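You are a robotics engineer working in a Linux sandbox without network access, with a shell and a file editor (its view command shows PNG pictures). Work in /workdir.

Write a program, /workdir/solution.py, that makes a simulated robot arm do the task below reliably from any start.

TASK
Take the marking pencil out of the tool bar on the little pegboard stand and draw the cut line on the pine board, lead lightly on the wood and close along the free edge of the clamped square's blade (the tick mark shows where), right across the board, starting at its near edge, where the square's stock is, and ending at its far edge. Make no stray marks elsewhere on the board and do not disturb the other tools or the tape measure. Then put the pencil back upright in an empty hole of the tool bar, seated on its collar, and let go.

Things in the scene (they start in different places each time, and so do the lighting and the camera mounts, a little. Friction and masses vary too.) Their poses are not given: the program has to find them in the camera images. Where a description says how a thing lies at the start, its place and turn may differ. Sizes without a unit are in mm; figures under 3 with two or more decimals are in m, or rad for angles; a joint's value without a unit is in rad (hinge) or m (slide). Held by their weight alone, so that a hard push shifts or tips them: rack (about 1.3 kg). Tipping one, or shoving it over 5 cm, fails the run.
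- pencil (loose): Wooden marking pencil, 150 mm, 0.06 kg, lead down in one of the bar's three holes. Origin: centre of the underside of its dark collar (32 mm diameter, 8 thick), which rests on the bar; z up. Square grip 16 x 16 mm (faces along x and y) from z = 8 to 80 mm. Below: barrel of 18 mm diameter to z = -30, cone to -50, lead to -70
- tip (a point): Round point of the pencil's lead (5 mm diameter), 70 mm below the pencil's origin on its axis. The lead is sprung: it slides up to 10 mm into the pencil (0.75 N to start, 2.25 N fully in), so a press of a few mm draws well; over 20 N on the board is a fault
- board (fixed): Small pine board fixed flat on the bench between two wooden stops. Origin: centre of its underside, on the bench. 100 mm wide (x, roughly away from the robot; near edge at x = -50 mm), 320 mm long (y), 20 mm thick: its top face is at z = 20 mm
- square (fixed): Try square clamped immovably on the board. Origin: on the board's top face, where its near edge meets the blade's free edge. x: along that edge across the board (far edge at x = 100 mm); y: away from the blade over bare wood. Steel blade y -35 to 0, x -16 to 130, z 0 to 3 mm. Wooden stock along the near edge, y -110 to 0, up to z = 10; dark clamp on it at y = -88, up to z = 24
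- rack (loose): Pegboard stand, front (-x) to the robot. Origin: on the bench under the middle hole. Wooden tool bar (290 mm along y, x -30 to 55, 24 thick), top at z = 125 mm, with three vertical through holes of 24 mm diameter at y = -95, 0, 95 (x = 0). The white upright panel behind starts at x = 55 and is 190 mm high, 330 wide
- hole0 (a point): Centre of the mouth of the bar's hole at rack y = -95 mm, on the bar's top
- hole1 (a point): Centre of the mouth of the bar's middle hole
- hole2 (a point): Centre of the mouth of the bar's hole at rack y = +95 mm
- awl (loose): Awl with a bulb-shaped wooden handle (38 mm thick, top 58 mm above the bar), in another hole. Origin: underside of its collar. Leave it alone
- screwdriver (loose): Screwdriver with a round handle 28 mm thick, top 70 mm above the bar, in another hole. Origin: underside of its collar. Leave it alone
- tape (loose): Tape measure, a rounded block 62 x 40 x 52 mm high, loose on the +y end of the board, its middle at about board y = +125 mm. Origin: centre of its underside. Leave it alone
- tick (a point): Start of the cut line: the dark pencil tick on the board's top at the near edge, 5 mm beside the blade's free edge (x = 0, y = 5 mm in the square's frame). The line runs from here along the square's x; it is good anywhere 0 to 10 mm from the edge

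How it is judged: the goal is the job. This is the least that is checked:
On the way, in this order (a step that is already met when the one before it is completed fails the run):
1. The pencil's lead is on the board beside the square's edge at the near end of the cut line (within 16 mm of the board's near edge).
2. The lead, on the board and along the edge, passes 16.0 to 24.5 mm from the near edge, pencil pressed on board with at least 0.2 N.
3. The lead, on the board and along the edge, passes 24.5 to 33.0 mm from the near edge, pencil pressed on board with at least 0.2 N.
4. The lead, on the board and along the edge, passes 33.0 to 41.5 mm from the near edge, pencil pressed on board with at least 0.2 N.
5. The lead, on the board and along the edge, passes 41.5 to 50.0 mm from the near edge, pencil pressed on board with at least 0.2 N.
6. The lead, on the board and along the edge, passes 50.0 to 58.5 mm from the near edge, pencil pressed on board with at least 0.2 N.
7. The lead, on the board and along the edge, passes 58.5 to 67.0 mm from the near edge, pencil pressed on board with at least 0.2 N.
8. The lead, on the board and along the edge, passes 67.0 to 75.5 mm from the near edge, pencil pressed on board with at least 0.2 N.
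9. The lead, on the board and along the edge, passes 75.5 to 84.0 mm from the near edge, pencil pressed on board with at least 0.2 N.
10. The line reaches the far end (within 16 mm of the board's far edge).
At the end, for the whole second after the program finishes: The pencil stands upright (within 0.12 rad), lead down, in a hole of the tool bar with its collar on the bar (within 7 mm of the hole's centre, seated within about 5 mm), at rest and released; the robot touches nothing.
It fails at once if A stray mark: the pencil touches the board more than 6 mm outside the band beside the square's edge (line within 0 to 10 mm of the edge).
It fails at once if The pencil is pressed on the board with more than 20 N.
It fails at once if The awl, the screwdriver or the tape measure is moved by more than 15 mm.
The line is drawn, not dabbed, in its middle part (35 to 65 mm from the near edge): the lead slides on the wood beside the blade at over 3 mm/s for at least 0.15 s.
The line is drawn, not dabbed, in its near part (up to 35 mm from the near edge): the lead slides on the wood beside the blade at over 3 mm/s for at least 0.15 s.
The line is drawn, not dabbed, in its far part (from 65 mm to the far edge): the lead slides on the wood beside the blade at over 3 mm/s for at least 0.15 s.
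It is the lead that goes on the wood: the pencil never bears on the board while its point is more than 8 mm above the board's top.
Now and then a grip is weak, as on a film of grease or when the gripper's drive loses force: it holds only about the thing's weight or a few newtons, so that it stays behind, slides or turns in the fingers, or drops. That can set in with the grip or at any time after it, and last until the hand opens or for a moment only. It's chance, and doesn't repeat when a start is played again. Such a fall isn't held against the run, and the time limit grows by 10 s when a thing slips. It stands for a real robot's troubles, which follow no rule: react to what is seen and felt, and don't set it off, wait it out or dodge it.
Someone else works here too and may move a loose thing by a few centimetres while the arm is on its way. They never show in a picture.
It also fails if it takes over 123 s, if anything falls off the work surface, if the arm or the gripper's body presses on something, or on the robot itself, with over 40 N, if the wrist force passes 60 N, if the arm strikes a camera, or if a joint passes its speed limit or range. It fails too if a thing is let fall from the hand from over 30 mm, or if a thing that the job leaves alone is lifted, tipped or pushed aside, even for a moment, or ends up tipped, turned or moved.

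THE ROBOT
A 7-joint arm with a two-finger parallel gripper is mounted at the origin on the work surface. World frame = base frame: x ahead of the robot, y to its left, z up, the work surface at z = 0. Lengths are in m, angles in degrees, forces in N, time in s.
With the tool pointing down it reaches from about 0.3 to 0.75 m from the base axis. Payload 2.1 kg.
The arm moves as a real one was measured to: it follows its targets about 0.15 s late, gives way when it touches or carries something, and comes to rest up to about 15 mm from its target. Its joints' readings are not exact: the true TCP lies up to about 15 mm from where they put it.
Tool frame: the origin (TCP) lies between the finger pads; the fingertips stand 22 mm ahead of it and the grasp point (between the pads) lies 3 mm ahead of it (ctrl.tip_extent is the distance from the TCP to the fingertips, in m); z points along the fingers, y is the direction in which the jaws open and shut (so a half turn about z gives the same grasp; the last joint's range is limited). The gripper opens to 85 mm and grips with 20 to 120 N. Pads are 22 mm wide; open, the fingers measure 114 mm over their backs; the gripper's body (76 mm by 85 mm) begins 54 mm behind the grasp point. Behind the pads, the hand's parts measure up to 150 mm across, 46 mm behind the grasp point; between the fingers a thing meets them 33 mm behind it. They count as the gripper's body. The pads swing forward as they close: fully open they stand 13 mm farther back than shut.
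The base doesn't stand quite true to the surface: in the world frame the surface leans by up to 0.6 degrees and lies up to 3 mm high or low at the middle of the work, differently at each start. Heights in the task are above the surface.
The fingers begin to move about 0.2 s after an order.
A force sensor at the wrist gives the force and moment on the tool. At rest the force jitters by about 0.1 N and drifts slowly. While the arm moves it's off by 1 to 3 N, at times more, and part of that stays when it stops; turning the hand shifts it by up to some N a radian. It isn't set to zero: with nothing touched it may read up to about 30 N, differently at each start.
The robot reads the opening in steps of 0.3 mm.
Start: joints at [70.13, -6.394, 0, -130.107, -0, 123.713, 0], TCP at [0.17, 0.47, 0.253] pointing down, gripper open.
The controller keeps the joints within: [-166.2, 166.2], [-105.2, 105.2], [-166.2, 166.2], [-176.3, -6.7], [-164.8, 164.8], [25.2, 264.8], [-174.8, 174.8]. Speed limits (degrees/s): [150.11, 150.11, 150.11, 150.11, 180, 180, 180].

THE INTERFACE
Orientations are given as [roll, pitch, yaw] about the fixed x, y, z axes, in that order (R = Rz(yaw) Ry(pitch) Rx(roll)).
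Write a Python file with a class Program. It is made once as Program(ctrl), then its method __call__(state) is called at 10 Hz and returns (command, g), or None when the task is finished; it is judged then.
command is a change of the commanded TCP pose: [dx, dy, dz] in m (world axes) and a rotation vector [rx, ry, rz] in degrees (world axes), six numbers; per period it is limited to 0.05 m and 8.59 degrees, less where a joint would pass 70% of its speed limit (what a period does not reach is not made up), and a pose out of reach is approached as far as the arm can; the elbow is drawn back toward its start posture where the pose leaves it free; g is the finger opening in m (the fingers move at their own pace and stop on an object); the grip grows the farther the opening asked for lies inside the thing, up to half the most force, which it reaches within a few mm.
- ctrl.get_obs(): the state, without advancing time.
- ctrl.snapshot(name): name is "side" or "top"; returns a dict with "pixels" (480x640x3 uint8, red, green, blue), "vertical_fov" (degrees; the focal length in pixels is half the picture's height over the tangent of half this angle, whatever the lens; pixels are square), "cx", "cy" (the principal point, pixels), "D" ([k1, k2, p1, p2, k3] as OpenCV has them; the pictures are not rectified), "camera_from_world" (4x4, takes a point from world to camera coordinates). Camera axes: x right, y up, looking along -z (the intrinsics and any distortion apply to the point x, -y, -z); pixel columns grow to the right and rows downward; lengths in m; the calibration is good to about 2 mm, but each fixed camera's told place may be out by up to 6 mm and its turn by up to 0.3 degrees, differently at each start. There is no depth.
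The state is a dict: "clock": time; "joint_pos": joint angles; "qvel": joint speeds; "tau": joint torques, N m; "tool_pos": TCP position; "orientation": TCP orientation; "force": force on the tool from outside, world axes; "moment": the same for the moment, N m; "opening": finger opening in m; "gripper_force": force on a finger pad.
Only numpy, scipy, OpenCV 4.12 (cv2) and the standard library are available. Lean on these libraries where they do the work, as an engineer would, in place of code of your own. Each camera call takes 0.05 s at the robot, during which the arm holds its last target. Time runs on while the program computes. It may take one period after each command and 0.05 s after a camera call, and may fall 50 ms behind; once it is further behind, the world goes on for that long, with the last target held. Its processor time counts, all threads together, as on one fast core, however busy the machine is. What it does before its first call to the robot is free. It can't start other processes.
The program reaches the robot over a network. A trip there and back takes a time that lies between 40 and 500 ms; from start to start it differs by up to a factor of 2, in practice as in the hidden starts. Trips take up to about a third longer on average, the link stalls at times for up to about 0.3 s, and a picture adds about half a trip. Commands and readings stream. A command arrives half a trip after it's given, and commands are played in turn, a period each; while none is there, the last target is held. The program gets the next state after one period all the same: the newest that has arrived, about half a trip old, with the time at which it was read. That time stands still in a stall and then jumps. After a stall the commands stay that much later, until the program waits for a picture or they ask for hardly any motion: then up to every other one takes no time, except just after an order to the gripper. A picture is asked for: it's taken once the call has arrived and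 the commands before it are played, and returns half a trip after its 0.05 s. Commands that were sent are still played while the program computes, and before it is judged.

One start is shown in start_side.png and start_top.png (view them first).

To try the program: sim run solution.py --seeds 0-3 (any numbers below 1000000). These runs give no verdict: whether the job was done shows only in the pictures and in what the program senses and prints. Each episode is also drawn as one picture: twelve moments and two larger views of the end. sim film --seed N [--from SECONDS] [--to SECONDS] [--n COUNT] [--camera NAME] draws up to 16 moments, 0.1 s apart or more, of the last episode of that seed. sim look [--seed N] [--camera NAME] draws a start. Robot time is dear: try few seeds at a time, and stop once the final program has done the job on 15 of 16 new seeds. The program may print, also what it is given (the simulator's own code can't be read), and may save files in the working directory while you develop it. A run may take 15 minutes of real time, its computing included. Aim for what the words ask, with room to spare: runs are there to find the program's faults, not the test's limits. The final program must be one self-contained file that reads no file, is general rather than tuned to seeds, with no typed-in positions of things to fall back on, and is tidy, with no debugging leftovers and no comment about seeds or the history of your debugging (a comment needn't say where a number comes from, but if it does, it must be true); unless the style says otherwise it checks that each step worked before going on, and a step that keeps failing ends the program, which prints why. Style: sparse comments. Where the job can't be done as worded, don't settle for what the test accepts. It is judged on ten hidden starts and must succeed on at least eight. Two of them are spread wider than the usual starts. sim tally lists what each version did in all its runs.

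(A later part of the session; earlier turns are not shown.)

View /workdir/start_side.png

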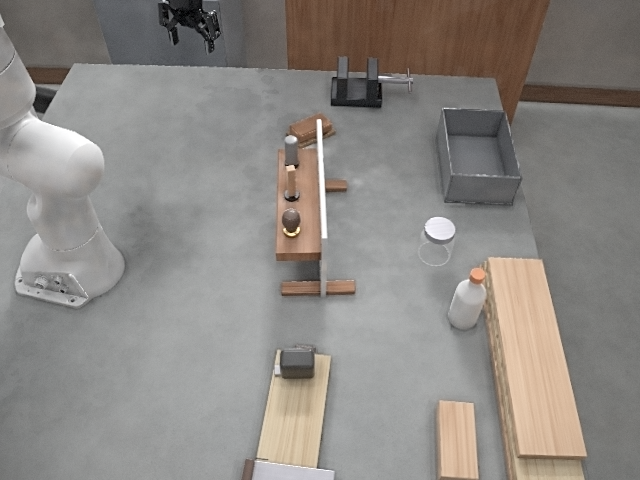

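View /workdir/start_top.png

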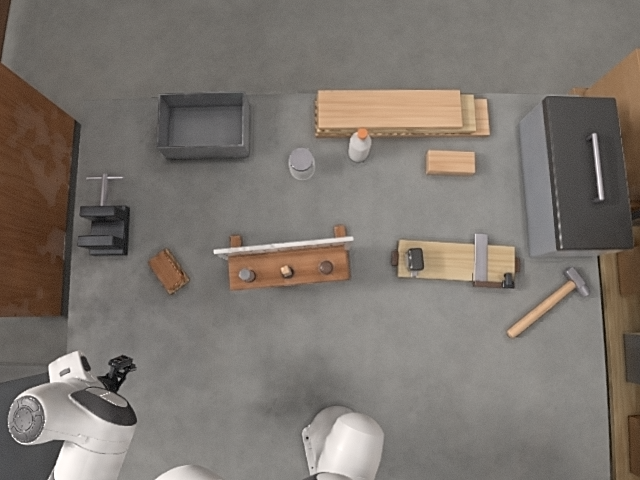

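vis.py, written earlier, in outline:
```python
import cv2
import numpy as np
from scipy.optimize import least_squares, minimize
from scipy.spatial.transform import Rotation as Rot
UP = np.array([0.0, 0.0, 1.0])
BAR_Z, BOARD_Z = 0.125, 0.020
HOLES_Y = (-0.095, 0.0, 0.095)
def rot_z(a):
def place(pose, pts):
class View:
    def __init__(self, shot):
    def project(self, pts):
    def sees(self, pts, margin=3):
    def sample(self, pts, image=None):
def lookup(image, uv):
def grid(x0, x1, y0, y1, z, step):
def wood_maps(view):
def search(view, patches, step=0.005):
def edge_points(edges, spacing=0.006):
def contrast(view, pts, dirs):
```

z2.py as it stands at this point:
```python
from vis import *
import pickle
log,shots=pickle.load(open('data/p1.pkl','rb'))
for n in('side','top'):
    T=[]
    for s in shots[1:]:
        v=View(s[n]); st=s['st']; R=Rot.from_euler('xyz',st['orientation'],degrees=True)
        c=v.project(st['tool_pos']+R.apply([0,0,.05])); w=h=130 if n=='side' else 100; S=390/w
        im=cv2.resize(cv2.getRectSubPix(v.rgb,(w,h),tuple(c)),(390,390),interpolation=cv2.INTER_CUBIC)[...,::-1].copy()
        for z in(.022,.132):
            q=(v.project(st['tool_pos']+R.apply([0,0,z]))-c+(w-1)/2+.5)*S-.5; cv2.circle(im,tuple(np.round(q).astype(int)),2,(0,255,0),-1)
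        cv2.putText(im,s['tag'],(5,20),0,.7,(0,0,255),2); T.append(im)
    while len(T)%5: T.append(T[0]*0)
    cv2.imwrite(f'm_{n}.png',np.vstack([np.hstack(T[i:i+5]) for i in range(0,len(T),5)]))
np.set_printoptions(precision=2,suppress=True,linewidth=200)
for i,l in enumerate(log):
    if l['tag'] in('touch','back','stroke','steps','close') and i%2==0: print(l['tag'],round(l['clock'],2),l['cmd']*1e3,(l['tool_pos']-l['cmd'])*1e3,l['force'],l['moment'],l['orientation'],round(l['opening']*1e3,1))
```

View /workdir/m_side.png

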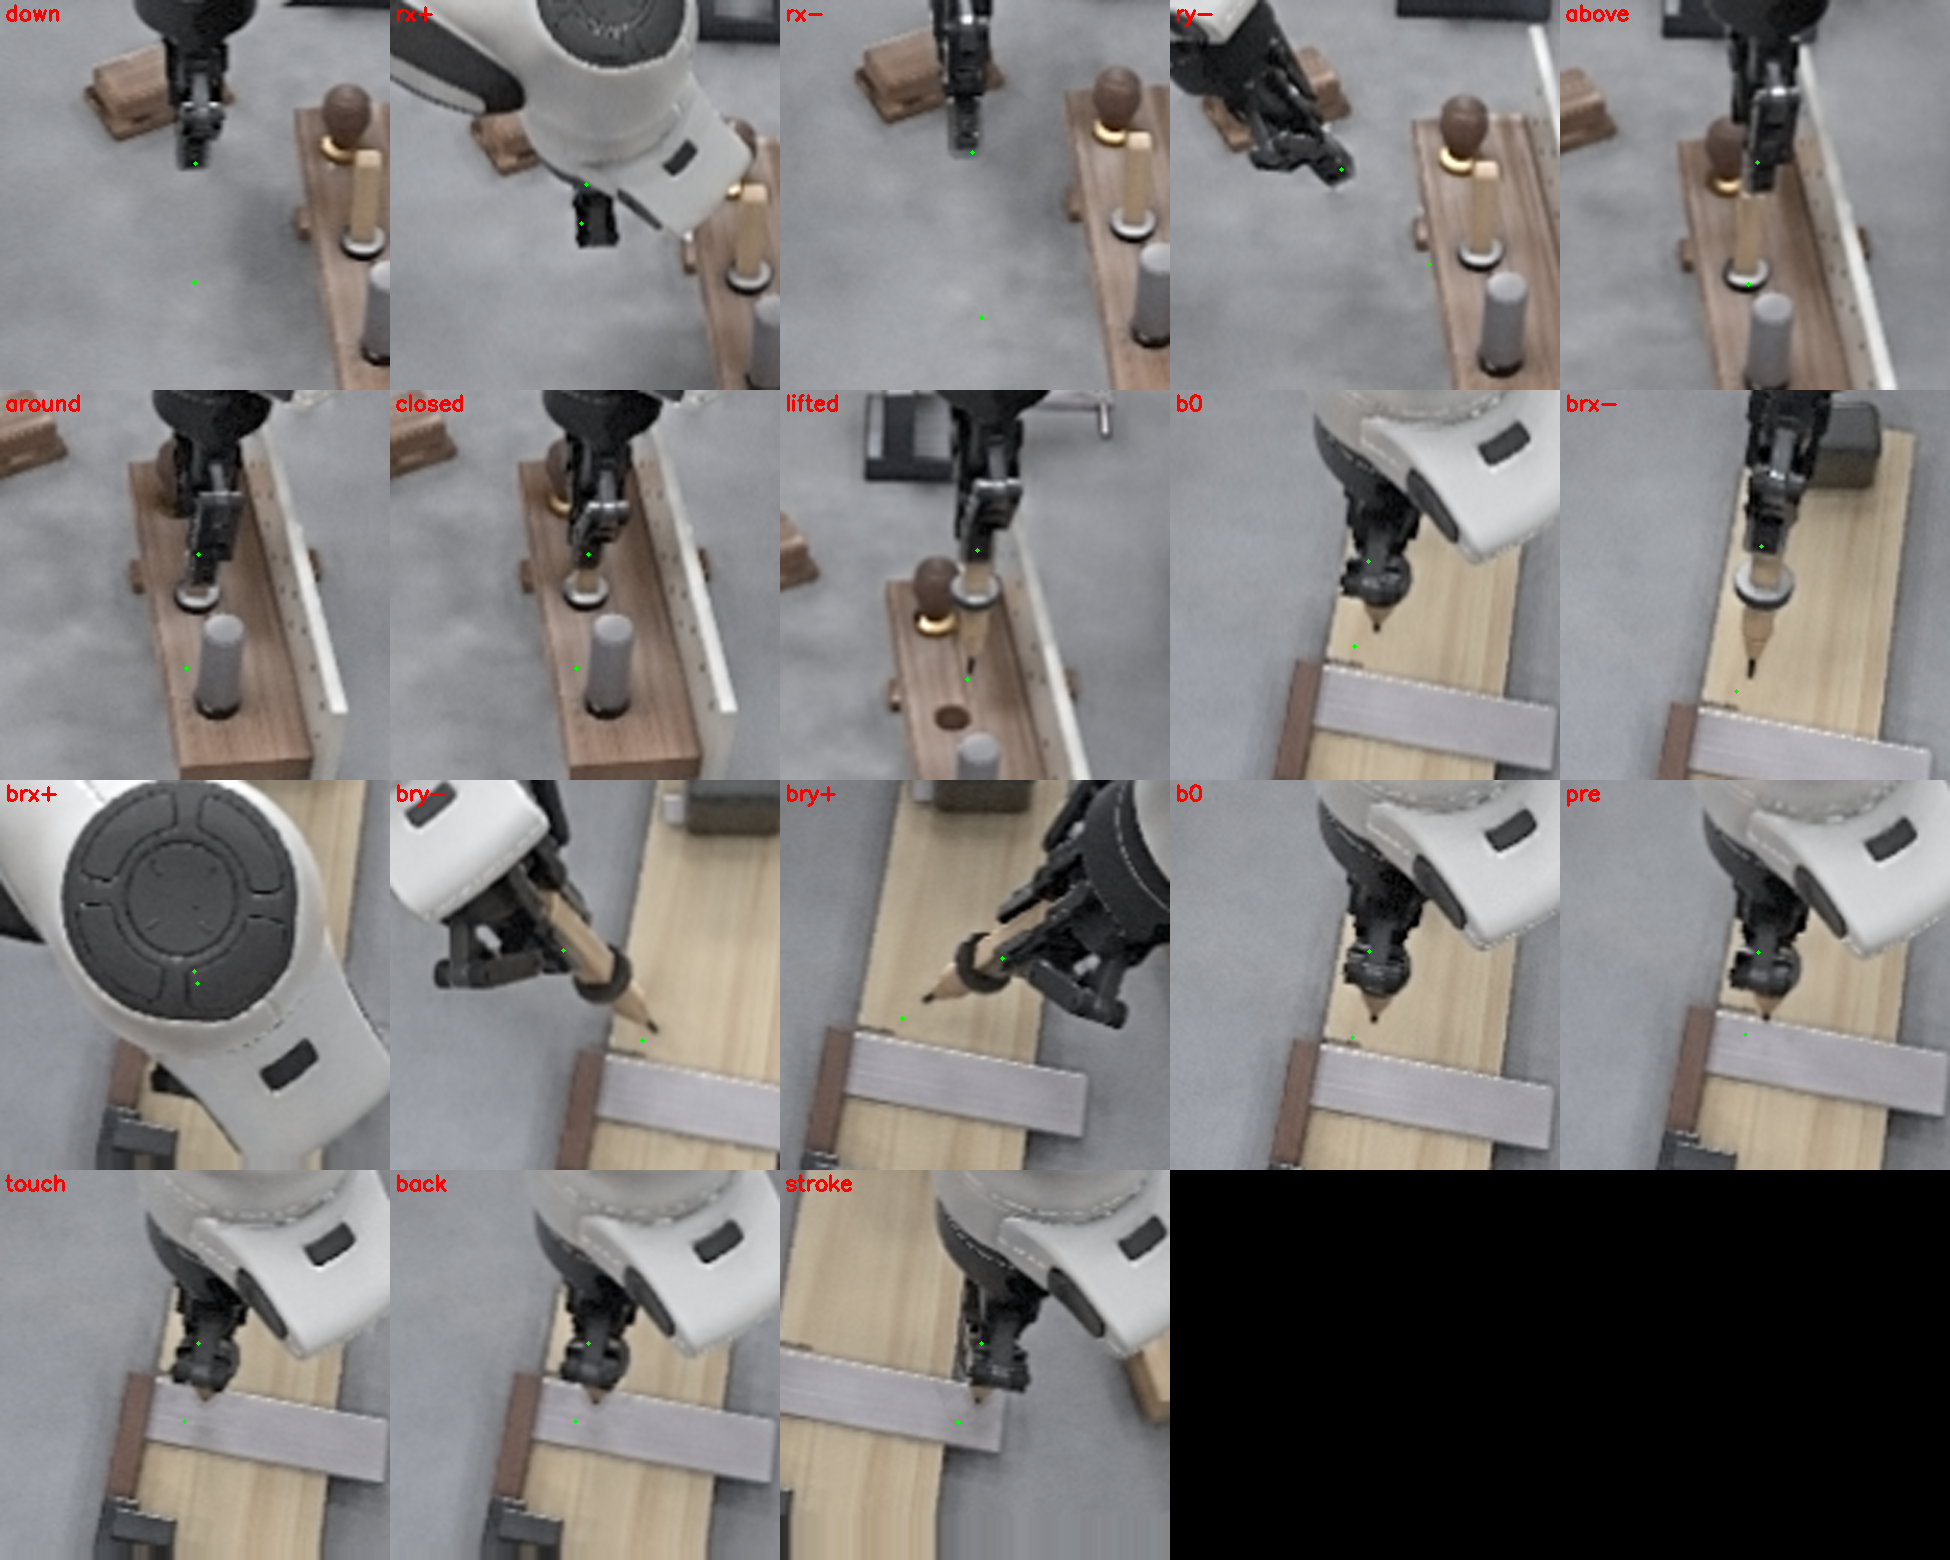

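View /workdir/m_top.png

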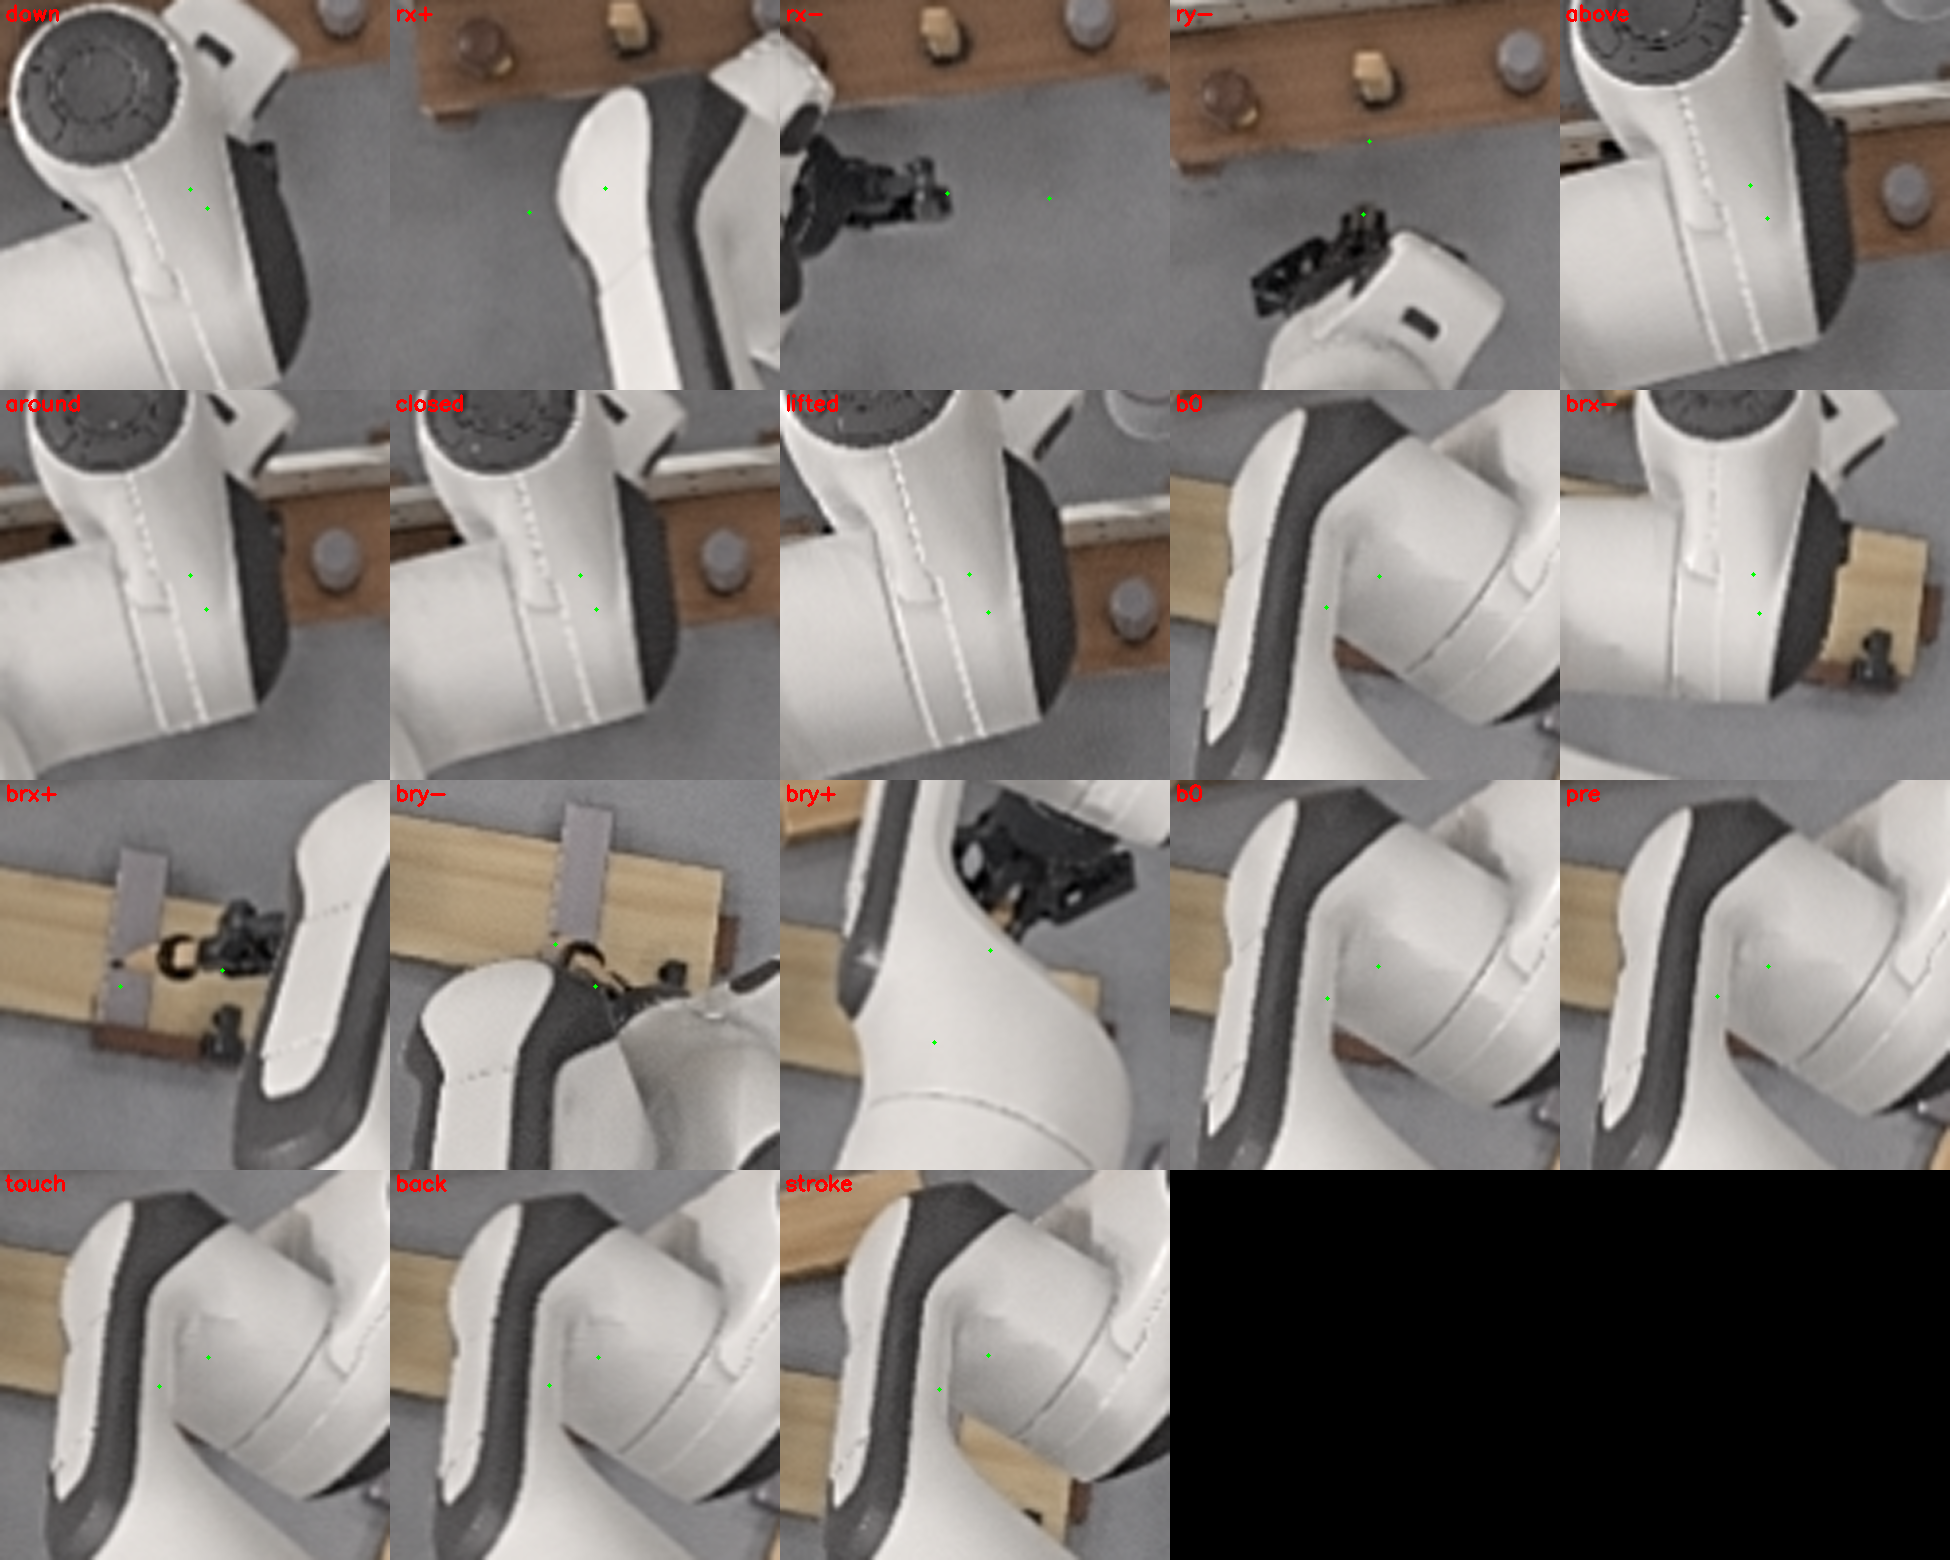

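```bash
cd /workdir; cat > z3.py <<'E'
from vis import *
import pickle
log,shots=pickle.load(open('data/p1.pkl','rb'))
T=[]
for i,n,z in [(1,'side',.01),(3,'side',.01),(3,'top',.01),(4,'top',.01),(5,'side',.01),(8,'side',.1),(10,'side',.1),(12,'side',.1),(13,'side',.1),(11,'top',.1),(9,'side',.1),(15,'side',.1)]:
        s=shots[i];v=View(s[n]); st=s['st']; R=Rot.from_euler('xyz',st['orientation'],degrees=True)
        c=np.round(v.project(st['tool_pos']+R.apply([0,0,z]))).astype(int); print(s['tag'],n,c-25)
        im=cv2.resize(v.rgb[c[1]-25:c[1]+25,c[0]-25:c[0]+25],(500,500),interpolation=cv2.INTER_CUBIC)[...,::-1].copy()
        cv2.putText(im,s['tag'],(5,20),0,.7,(0,0,255),2); T.append(im)
cv2.imwrite(f'm1.png',np.vstack([np.hstack(T[i:i+4]) for i in range(0,len(T),4)]))
np.set_printoptions(precision=1,suppress=True,linewidth=200)
for s in shots: print(s['tag'],s['st']['joint_pos'])
E
python3 z3.py
```

View /workdir/m1.png

```text
down side [281 121]
rx- side [283 122]
rx- top [256 226]
ry- top [255 222]
above side [341 110]
lifted side [344 128]
brx- side [323 379]
bry- side [314 385]
bry+ side [334 388]
brx+ top [445 203]
b0 side [320 384]
pre side [320 398]
start [  70.1   -6.1   -0.  -130.1    0.   123.7    0. ]
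down [  31.   -10.   -11.4 -139.3   -3.2  128.8   12.8]
rx+ [  21.9   -7.9  -16.  -141.    39.7  125.8  -27.1]
rx- [  25.2    0.8    8.4 -129.4  -32.3  111.2   41.9]
ry- [  10.3  -18.9    3.3 -162.4  -46.4  176.2   50.6]
above [  19.2    4.8   -3.3 -117.4   -0.3  123.3    8.9]
around [  17.1    9.9   -1.2 -120.1   -0.3  129.4    8.9]
closed [  16.9    9.9   -1.  -120.    -0.4  129.4    8.9]
lifted [  16.7    4.1   -0.8 -111.7   -0.4  116.8    8.9]
b0 [ -26.3   17.4   -5.2 -108.9    1.7  125.1  -23.7]
brx- [ -17.3   14.4   -4.5 -117.2  -24.3  132.2    2.3]
brx+ [-42.8  27.7   2.4 -94.3  16.  111.5 -38.9]
bry- [ -41.2    3.5    7.6 -138.9   33.   160.7  -54.7]
bry+ [-25.9  50.1  -1.2 -56.   -5.9  83.4 -19.1]
b0 [ -29.5   18.2   -1.7 -107.9   -0.6  124.8  -22. ]
pre [ -31.3   19.5   -1.  -108.5   -0.6  127.4  -23.2]
touch [ -31.5   22.5   -0.8 -108.6   -0.6  130.   -23.2]
back [ -31.5   22.2   -0.8 -108.5   -0.6  130.   -23.2]
stroke [-30.1  33.3   0.4 -90.6  -0.6 125.  -22.6]
```

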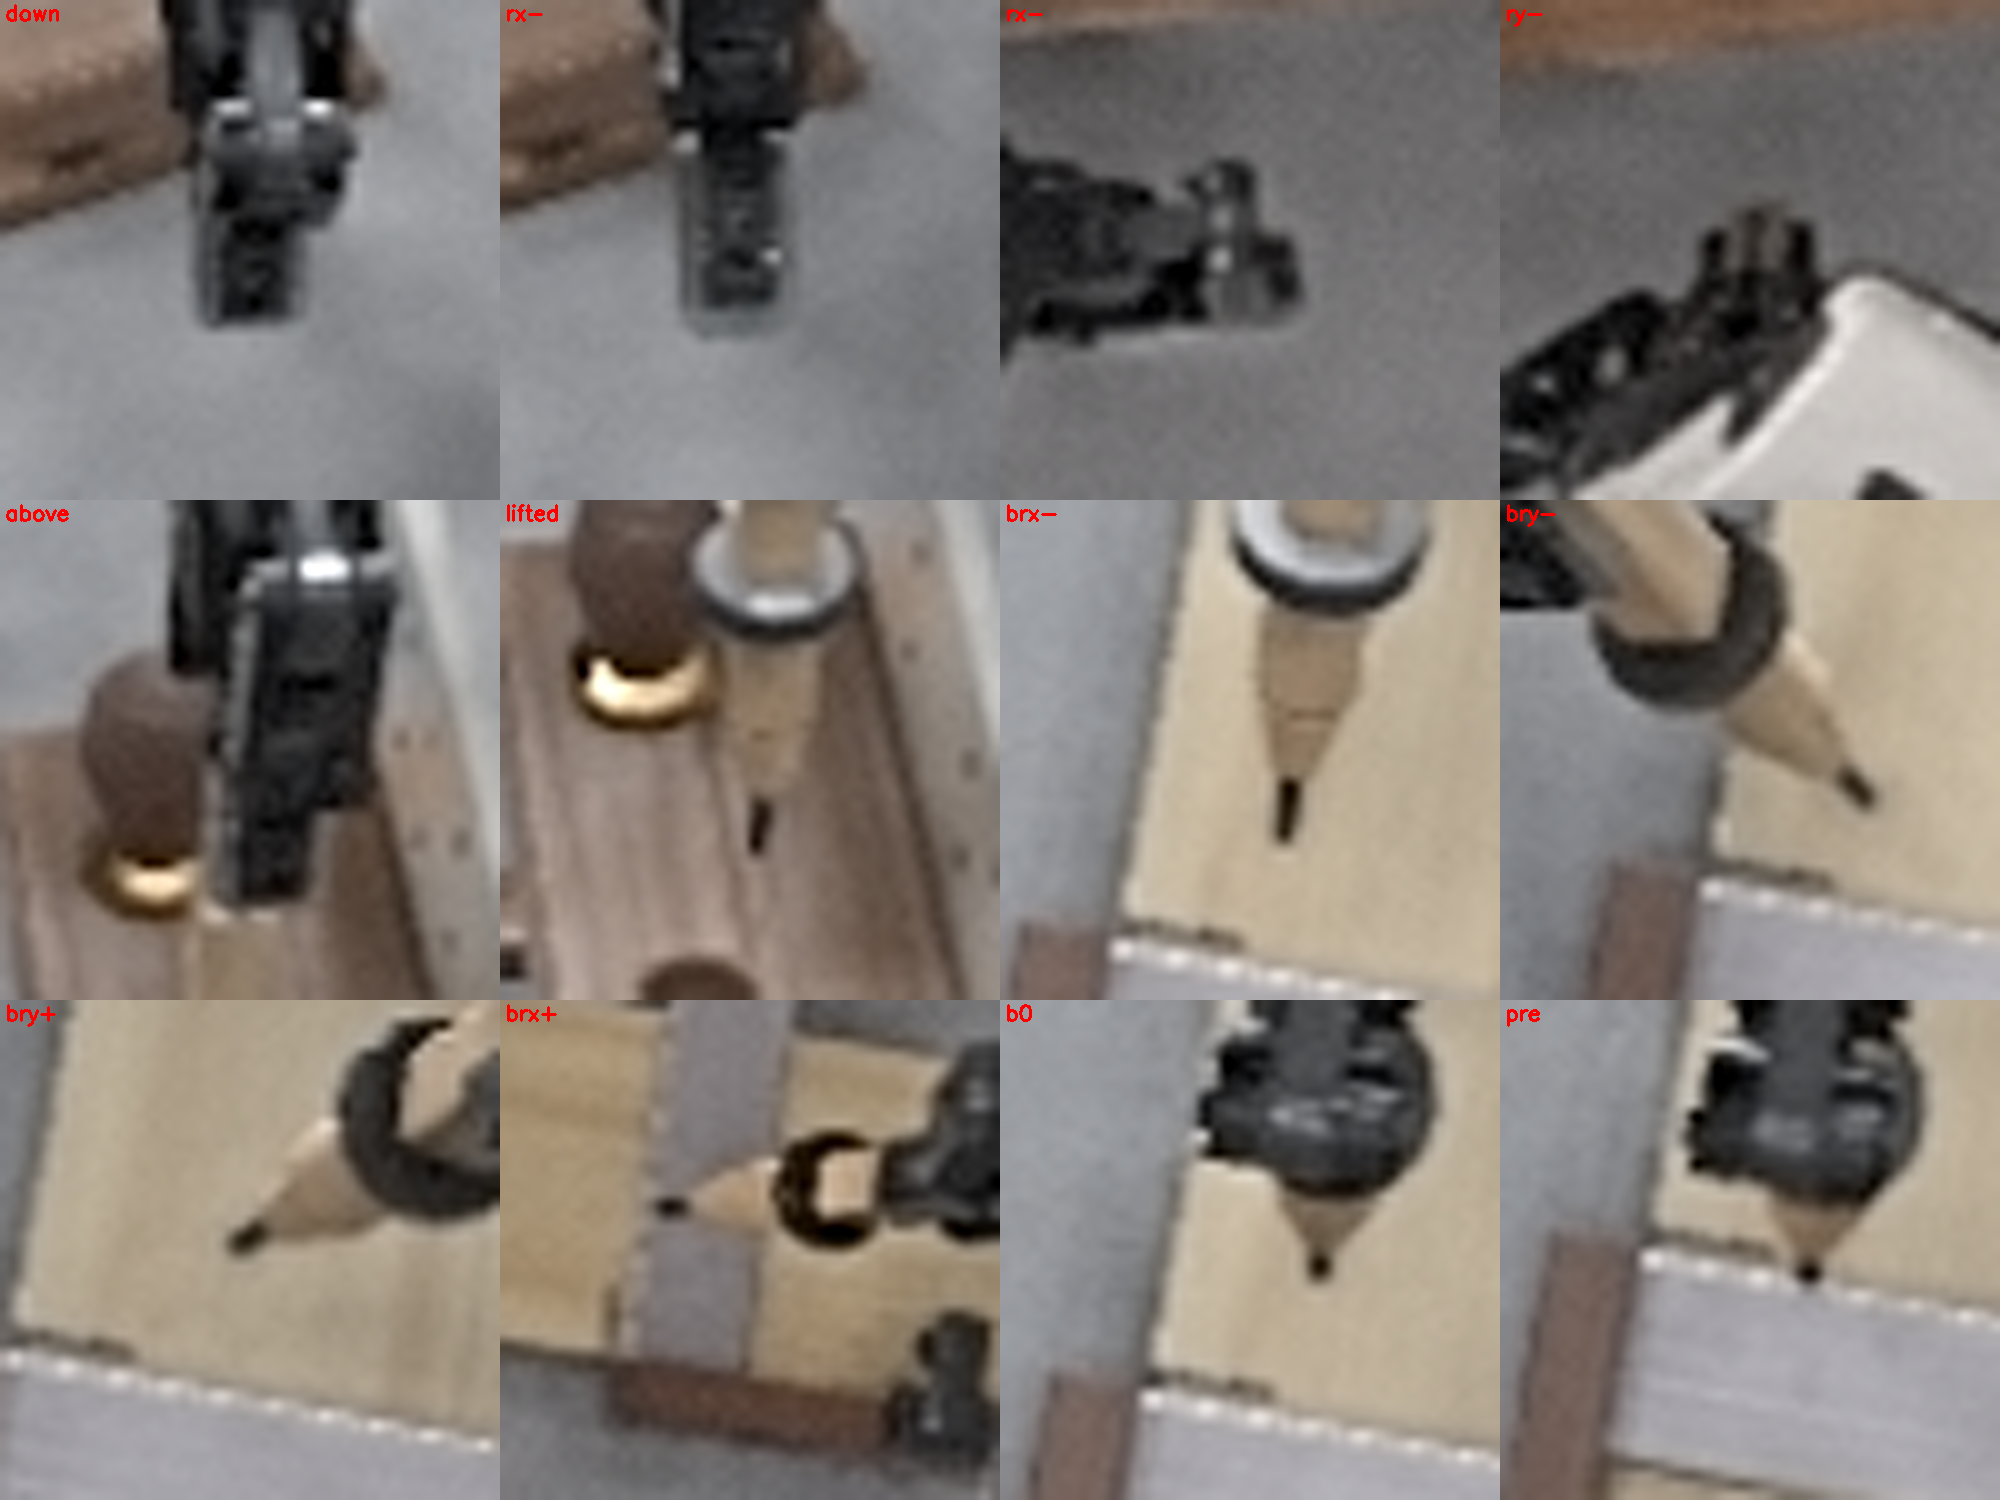

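```bash
cd /workdir; cat > t2.py <<'E'
from vis import *
import pickle
np.set_printoptions(precision=2,suppress=True,linewidth=200)
log,shots=pickle.load(open('data/p1.pkl','rb'))
DH=[(0,.333,0),(0,0,-90),(0,.316,90),(.0825,0,90),(-.0825,.384,-90),(0,0,90),(.088,0,90)]
def fk(q):
    T=np.eye(4); ax=[]
    for (a,d,al),t in zip(DH,np.radians(q)):
        A=np.eye(4);A[:3,:3]=Rot.from_euler('XZ',[np.radians(al),t]).as_matrix();A[:3,3]=[a,-d*np.sin(np.radians(al)),d*np.cos(np.radians(al))]
        T=T@A; ax.append((T[:3,2].copy(),T[:3,3].copy()))
    return T,ax
def jac(q,p):
    return np.array([np.r_[np.cross(z,p-o),z] for z,o in fk(q)[1]]).T
for s in shots[::5]:
    st=s['st'];T,_=fk(st['joint_pos']); print(T[:3,:3].T@(st['tool_pos']-T[:3,3])*1e3,(Rot.from_matrix(T[:3,:3]).inv()*Rot.from_euler('xyz',st['orientation'],degrees=True)).as_rotvec(degrees=True))
obs=[]
for i,n,g in [(8,'side',(370.2,160.5)),(10,'side',(351.8,410)),(12,'side',(349.5,413.7)),(13,'side',(358.7,411.7)),(11,'top',(462.2,223.7)),(9,'side',(351.9,410.6)),(15,'side',(350.9,425.2))]:
    obs.append((View(shots[i][n]),shots[i]['st'],np.array(g)-.5,n))
def res(x,o):
    r=[]
    for v,st,g,n in o:
        R=Rot.from_euler('xyz',st['orientation'],degrees=True)
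        r.append(v.project(st['tool_pos']+x[:3]+R.apply(x[3:6]+[0,0,.124])+(np.array([.0014,.0031,0]) if n=='side' else 0))-g)
    return np.ravel(r)
f=least_squares(res,np.zeros(6),args=(obs[1:],)); print(f.x*1e3,res(f.x,obs).reshape(-1,2))
# dead-bands
for s in shots[1:]:
    st=s['st']; l=[l for l in log if l['clock']<=st['clock']][-2]
    e=np.r_[l['cmd']-st['tool_pos'],(Rot.from_rotvec(l['cR'])*Rot.from_euler('xyz',st['orientation'],degrees=True).inv()).as_rotvec()]
    J=jac(st['joint_pos'],st['tool_pos']); print(s['tag'],np.degrees(np.linalg.pinv(J)@e), np.linalg.svd(J)[2][-1])
for l in log:
    if l['tag'] in('stroke',) : print(l['joint_pos'],end='\n' if 1 else '') if round(l['clock']*10)%4==0 else 0
E
python3 t2.py
```

```text
[  0.   -0.  258.4] [ 0.  0. -0.]
[ -0.   -0.  258.4] [ 0. -0.  0.]
[  0.   -0.  258.4] [0. 0. 0.]
[  0.   -0.  258.4] [0. 0. 0.]
[ 18.44  -4.84  -7.15 -11.7   -9.85  -2.39] [[ 2.24  1.43]
 [ 1.14  0.64]
 [ 1.11 -0.73]
 [ 0.86  0.35]
 [ 0.39  2.56]
 [-0.92 -0.11]
 [-0.66 -0.41]]
down [ 0.01  0.32 -0.04  0.43  0.75  0.5   0.79] [ 0.7  -0.02 -0.69  0.   -0.16 -0.01  0.12]
rx+ [-0.01  0.37 -0.5   0.9   1.09 -2.06 -1.16] [ 0.71 -0.03 -0.69 -0.01 -0.1   0.06  0.07]
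rx- [ 0.21  0.45  0.17  1.09 -0.87 -2.25  1.27] [-0.71  0.    0.71  0.   -0.01 -0.    0.01]
ry- [-0.44 -1.27  0.1  -0.89 -0.1   0.96  0.9 ] [ 0.43  0.03 -0.51  0.08 -0.59 -0.11  0.44]
above [-0.14 -0.63 -0.01  0.44  0.63 -2.13 -0.96] [ 0.7   0.   -0.71 -0.    0.07  0.   -0.05]
around [-0.2   0.37  0.08  0.63  0.57  0.25 -0.95] [ 0.68  0.   -0.7  -0.    0.16  0.   -0.11]
closed [-0.18  0.35  0.1   0.58  0.57  0.25 -0.92] [ 0.68  0.   -0.7  -0.    0.16  0.   -0.11]
lifted [-0.11 -0.51 -0.02  0.62  0.43 -2.1  -0.84] [-0.7  -0.    0.71  0.   -0.06 -0.    0.04]
b0 [-0.09 -0.62  0.08 -0.76  0.15  1.28 -0.55] [-0.65 -0.02  0.7  -0.   -0.26  0.01  0.17]
brx- [ 0.34 -1.57 -0.34 -1.68 -1.41  1.38  1.78] [ 0.67  0.01 -0.7  -0.02  0.22  0.06 -0.14]
brx+ [-0.42  0.51  0.26  1.53  0.42 -2.29 -0.55] [-0.59  0.01  0.7  -0.02 -0.33  0.07  0.2 ]
bry- [ 0.04 -1.38  0.3  -1.17  1.37  1.31 -1.45] [-0.7   0.    0.7  -0.01 -0.09  0.02  0.07]
bry+ [ 0.52  0.87 -0.47  2.17 -0.54 -2.35  0.94] [-0.41 -0.    0.73  0.01 -0.5  -0.03  0.22]
b0 [-0.43 -1.54  0.35 -1.78  1.09  1.58 -1.34] [-0.64 -0.01  0.7   0.   -0.27 -0.    0.17]
pre [-0.39  0.14  0.32  0.57  0.91  0.18 -1.11] [-0.64 -0.    0.69  0.   -0.29 -0.    0.19]
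touch [-0.42  0.4   0.37 -0.82  0.82  2.28 -1.03] [-0.62 -0.    0.67  0.   -0.34 -0.    0.22]
back [-0.41 -0.6   0.36 -0.37  0.83  0.46 -1.05] [-0.62 -0.    0.67  0.   -0.33 -0.    0.22]
stroke [ 0.22  0.67 -0.06  1.69  0.42 -2.2   1.31] [-0.55  0.    0.66  0.   -0.44 -0.    0.25]
[ -31.55   22.18   -0.76 -108.52   -0.65  130.02  -23.17]
[ -31.55   22.18   -0.61 -108.23   -0.65  130.02  -23.17]
[ -31.55   22.59   -0.38 -107.44   -0.65  130.02  -23.17]
[ -31.55   23.55   -0.18 -106.1    -0.65  130.02  -23.17]
[ -31.55   24.33   -0.01 -104.98   -0.65  130.02  -23.17]
[ -31.55   25.3     0.19 -103.6    -0.65  130.02  -23.17]
[ -31.52   26.19    0.36 -102.19   -0.65  129.66  -23.17]
[ -31.32   27.16    0.38 -100.63   -0.65  129.06  -23.17]
[-31.13  28.12   0.39 -99.08  -0.65 128.45 -23.17]
[-30.93  29.09   0.39 -97.49  -0.65 127.83 -23.17]
[-30.72  30.13   0.39 -95.79  -0.65 127.16 -23.15]
[-30.51  31.18   0.39 -94.06  -0.65 126.47 -22.96]
[-30.33  32.14   0.39 -92.47  -0.65 125.83 -22.79]
[-30.13  33.21   0.39 -90.71  -0.65 125.13 -22.61]
[-30.13  33.31   0.39 -90.56  -0.65 125.04 -22.61]
```

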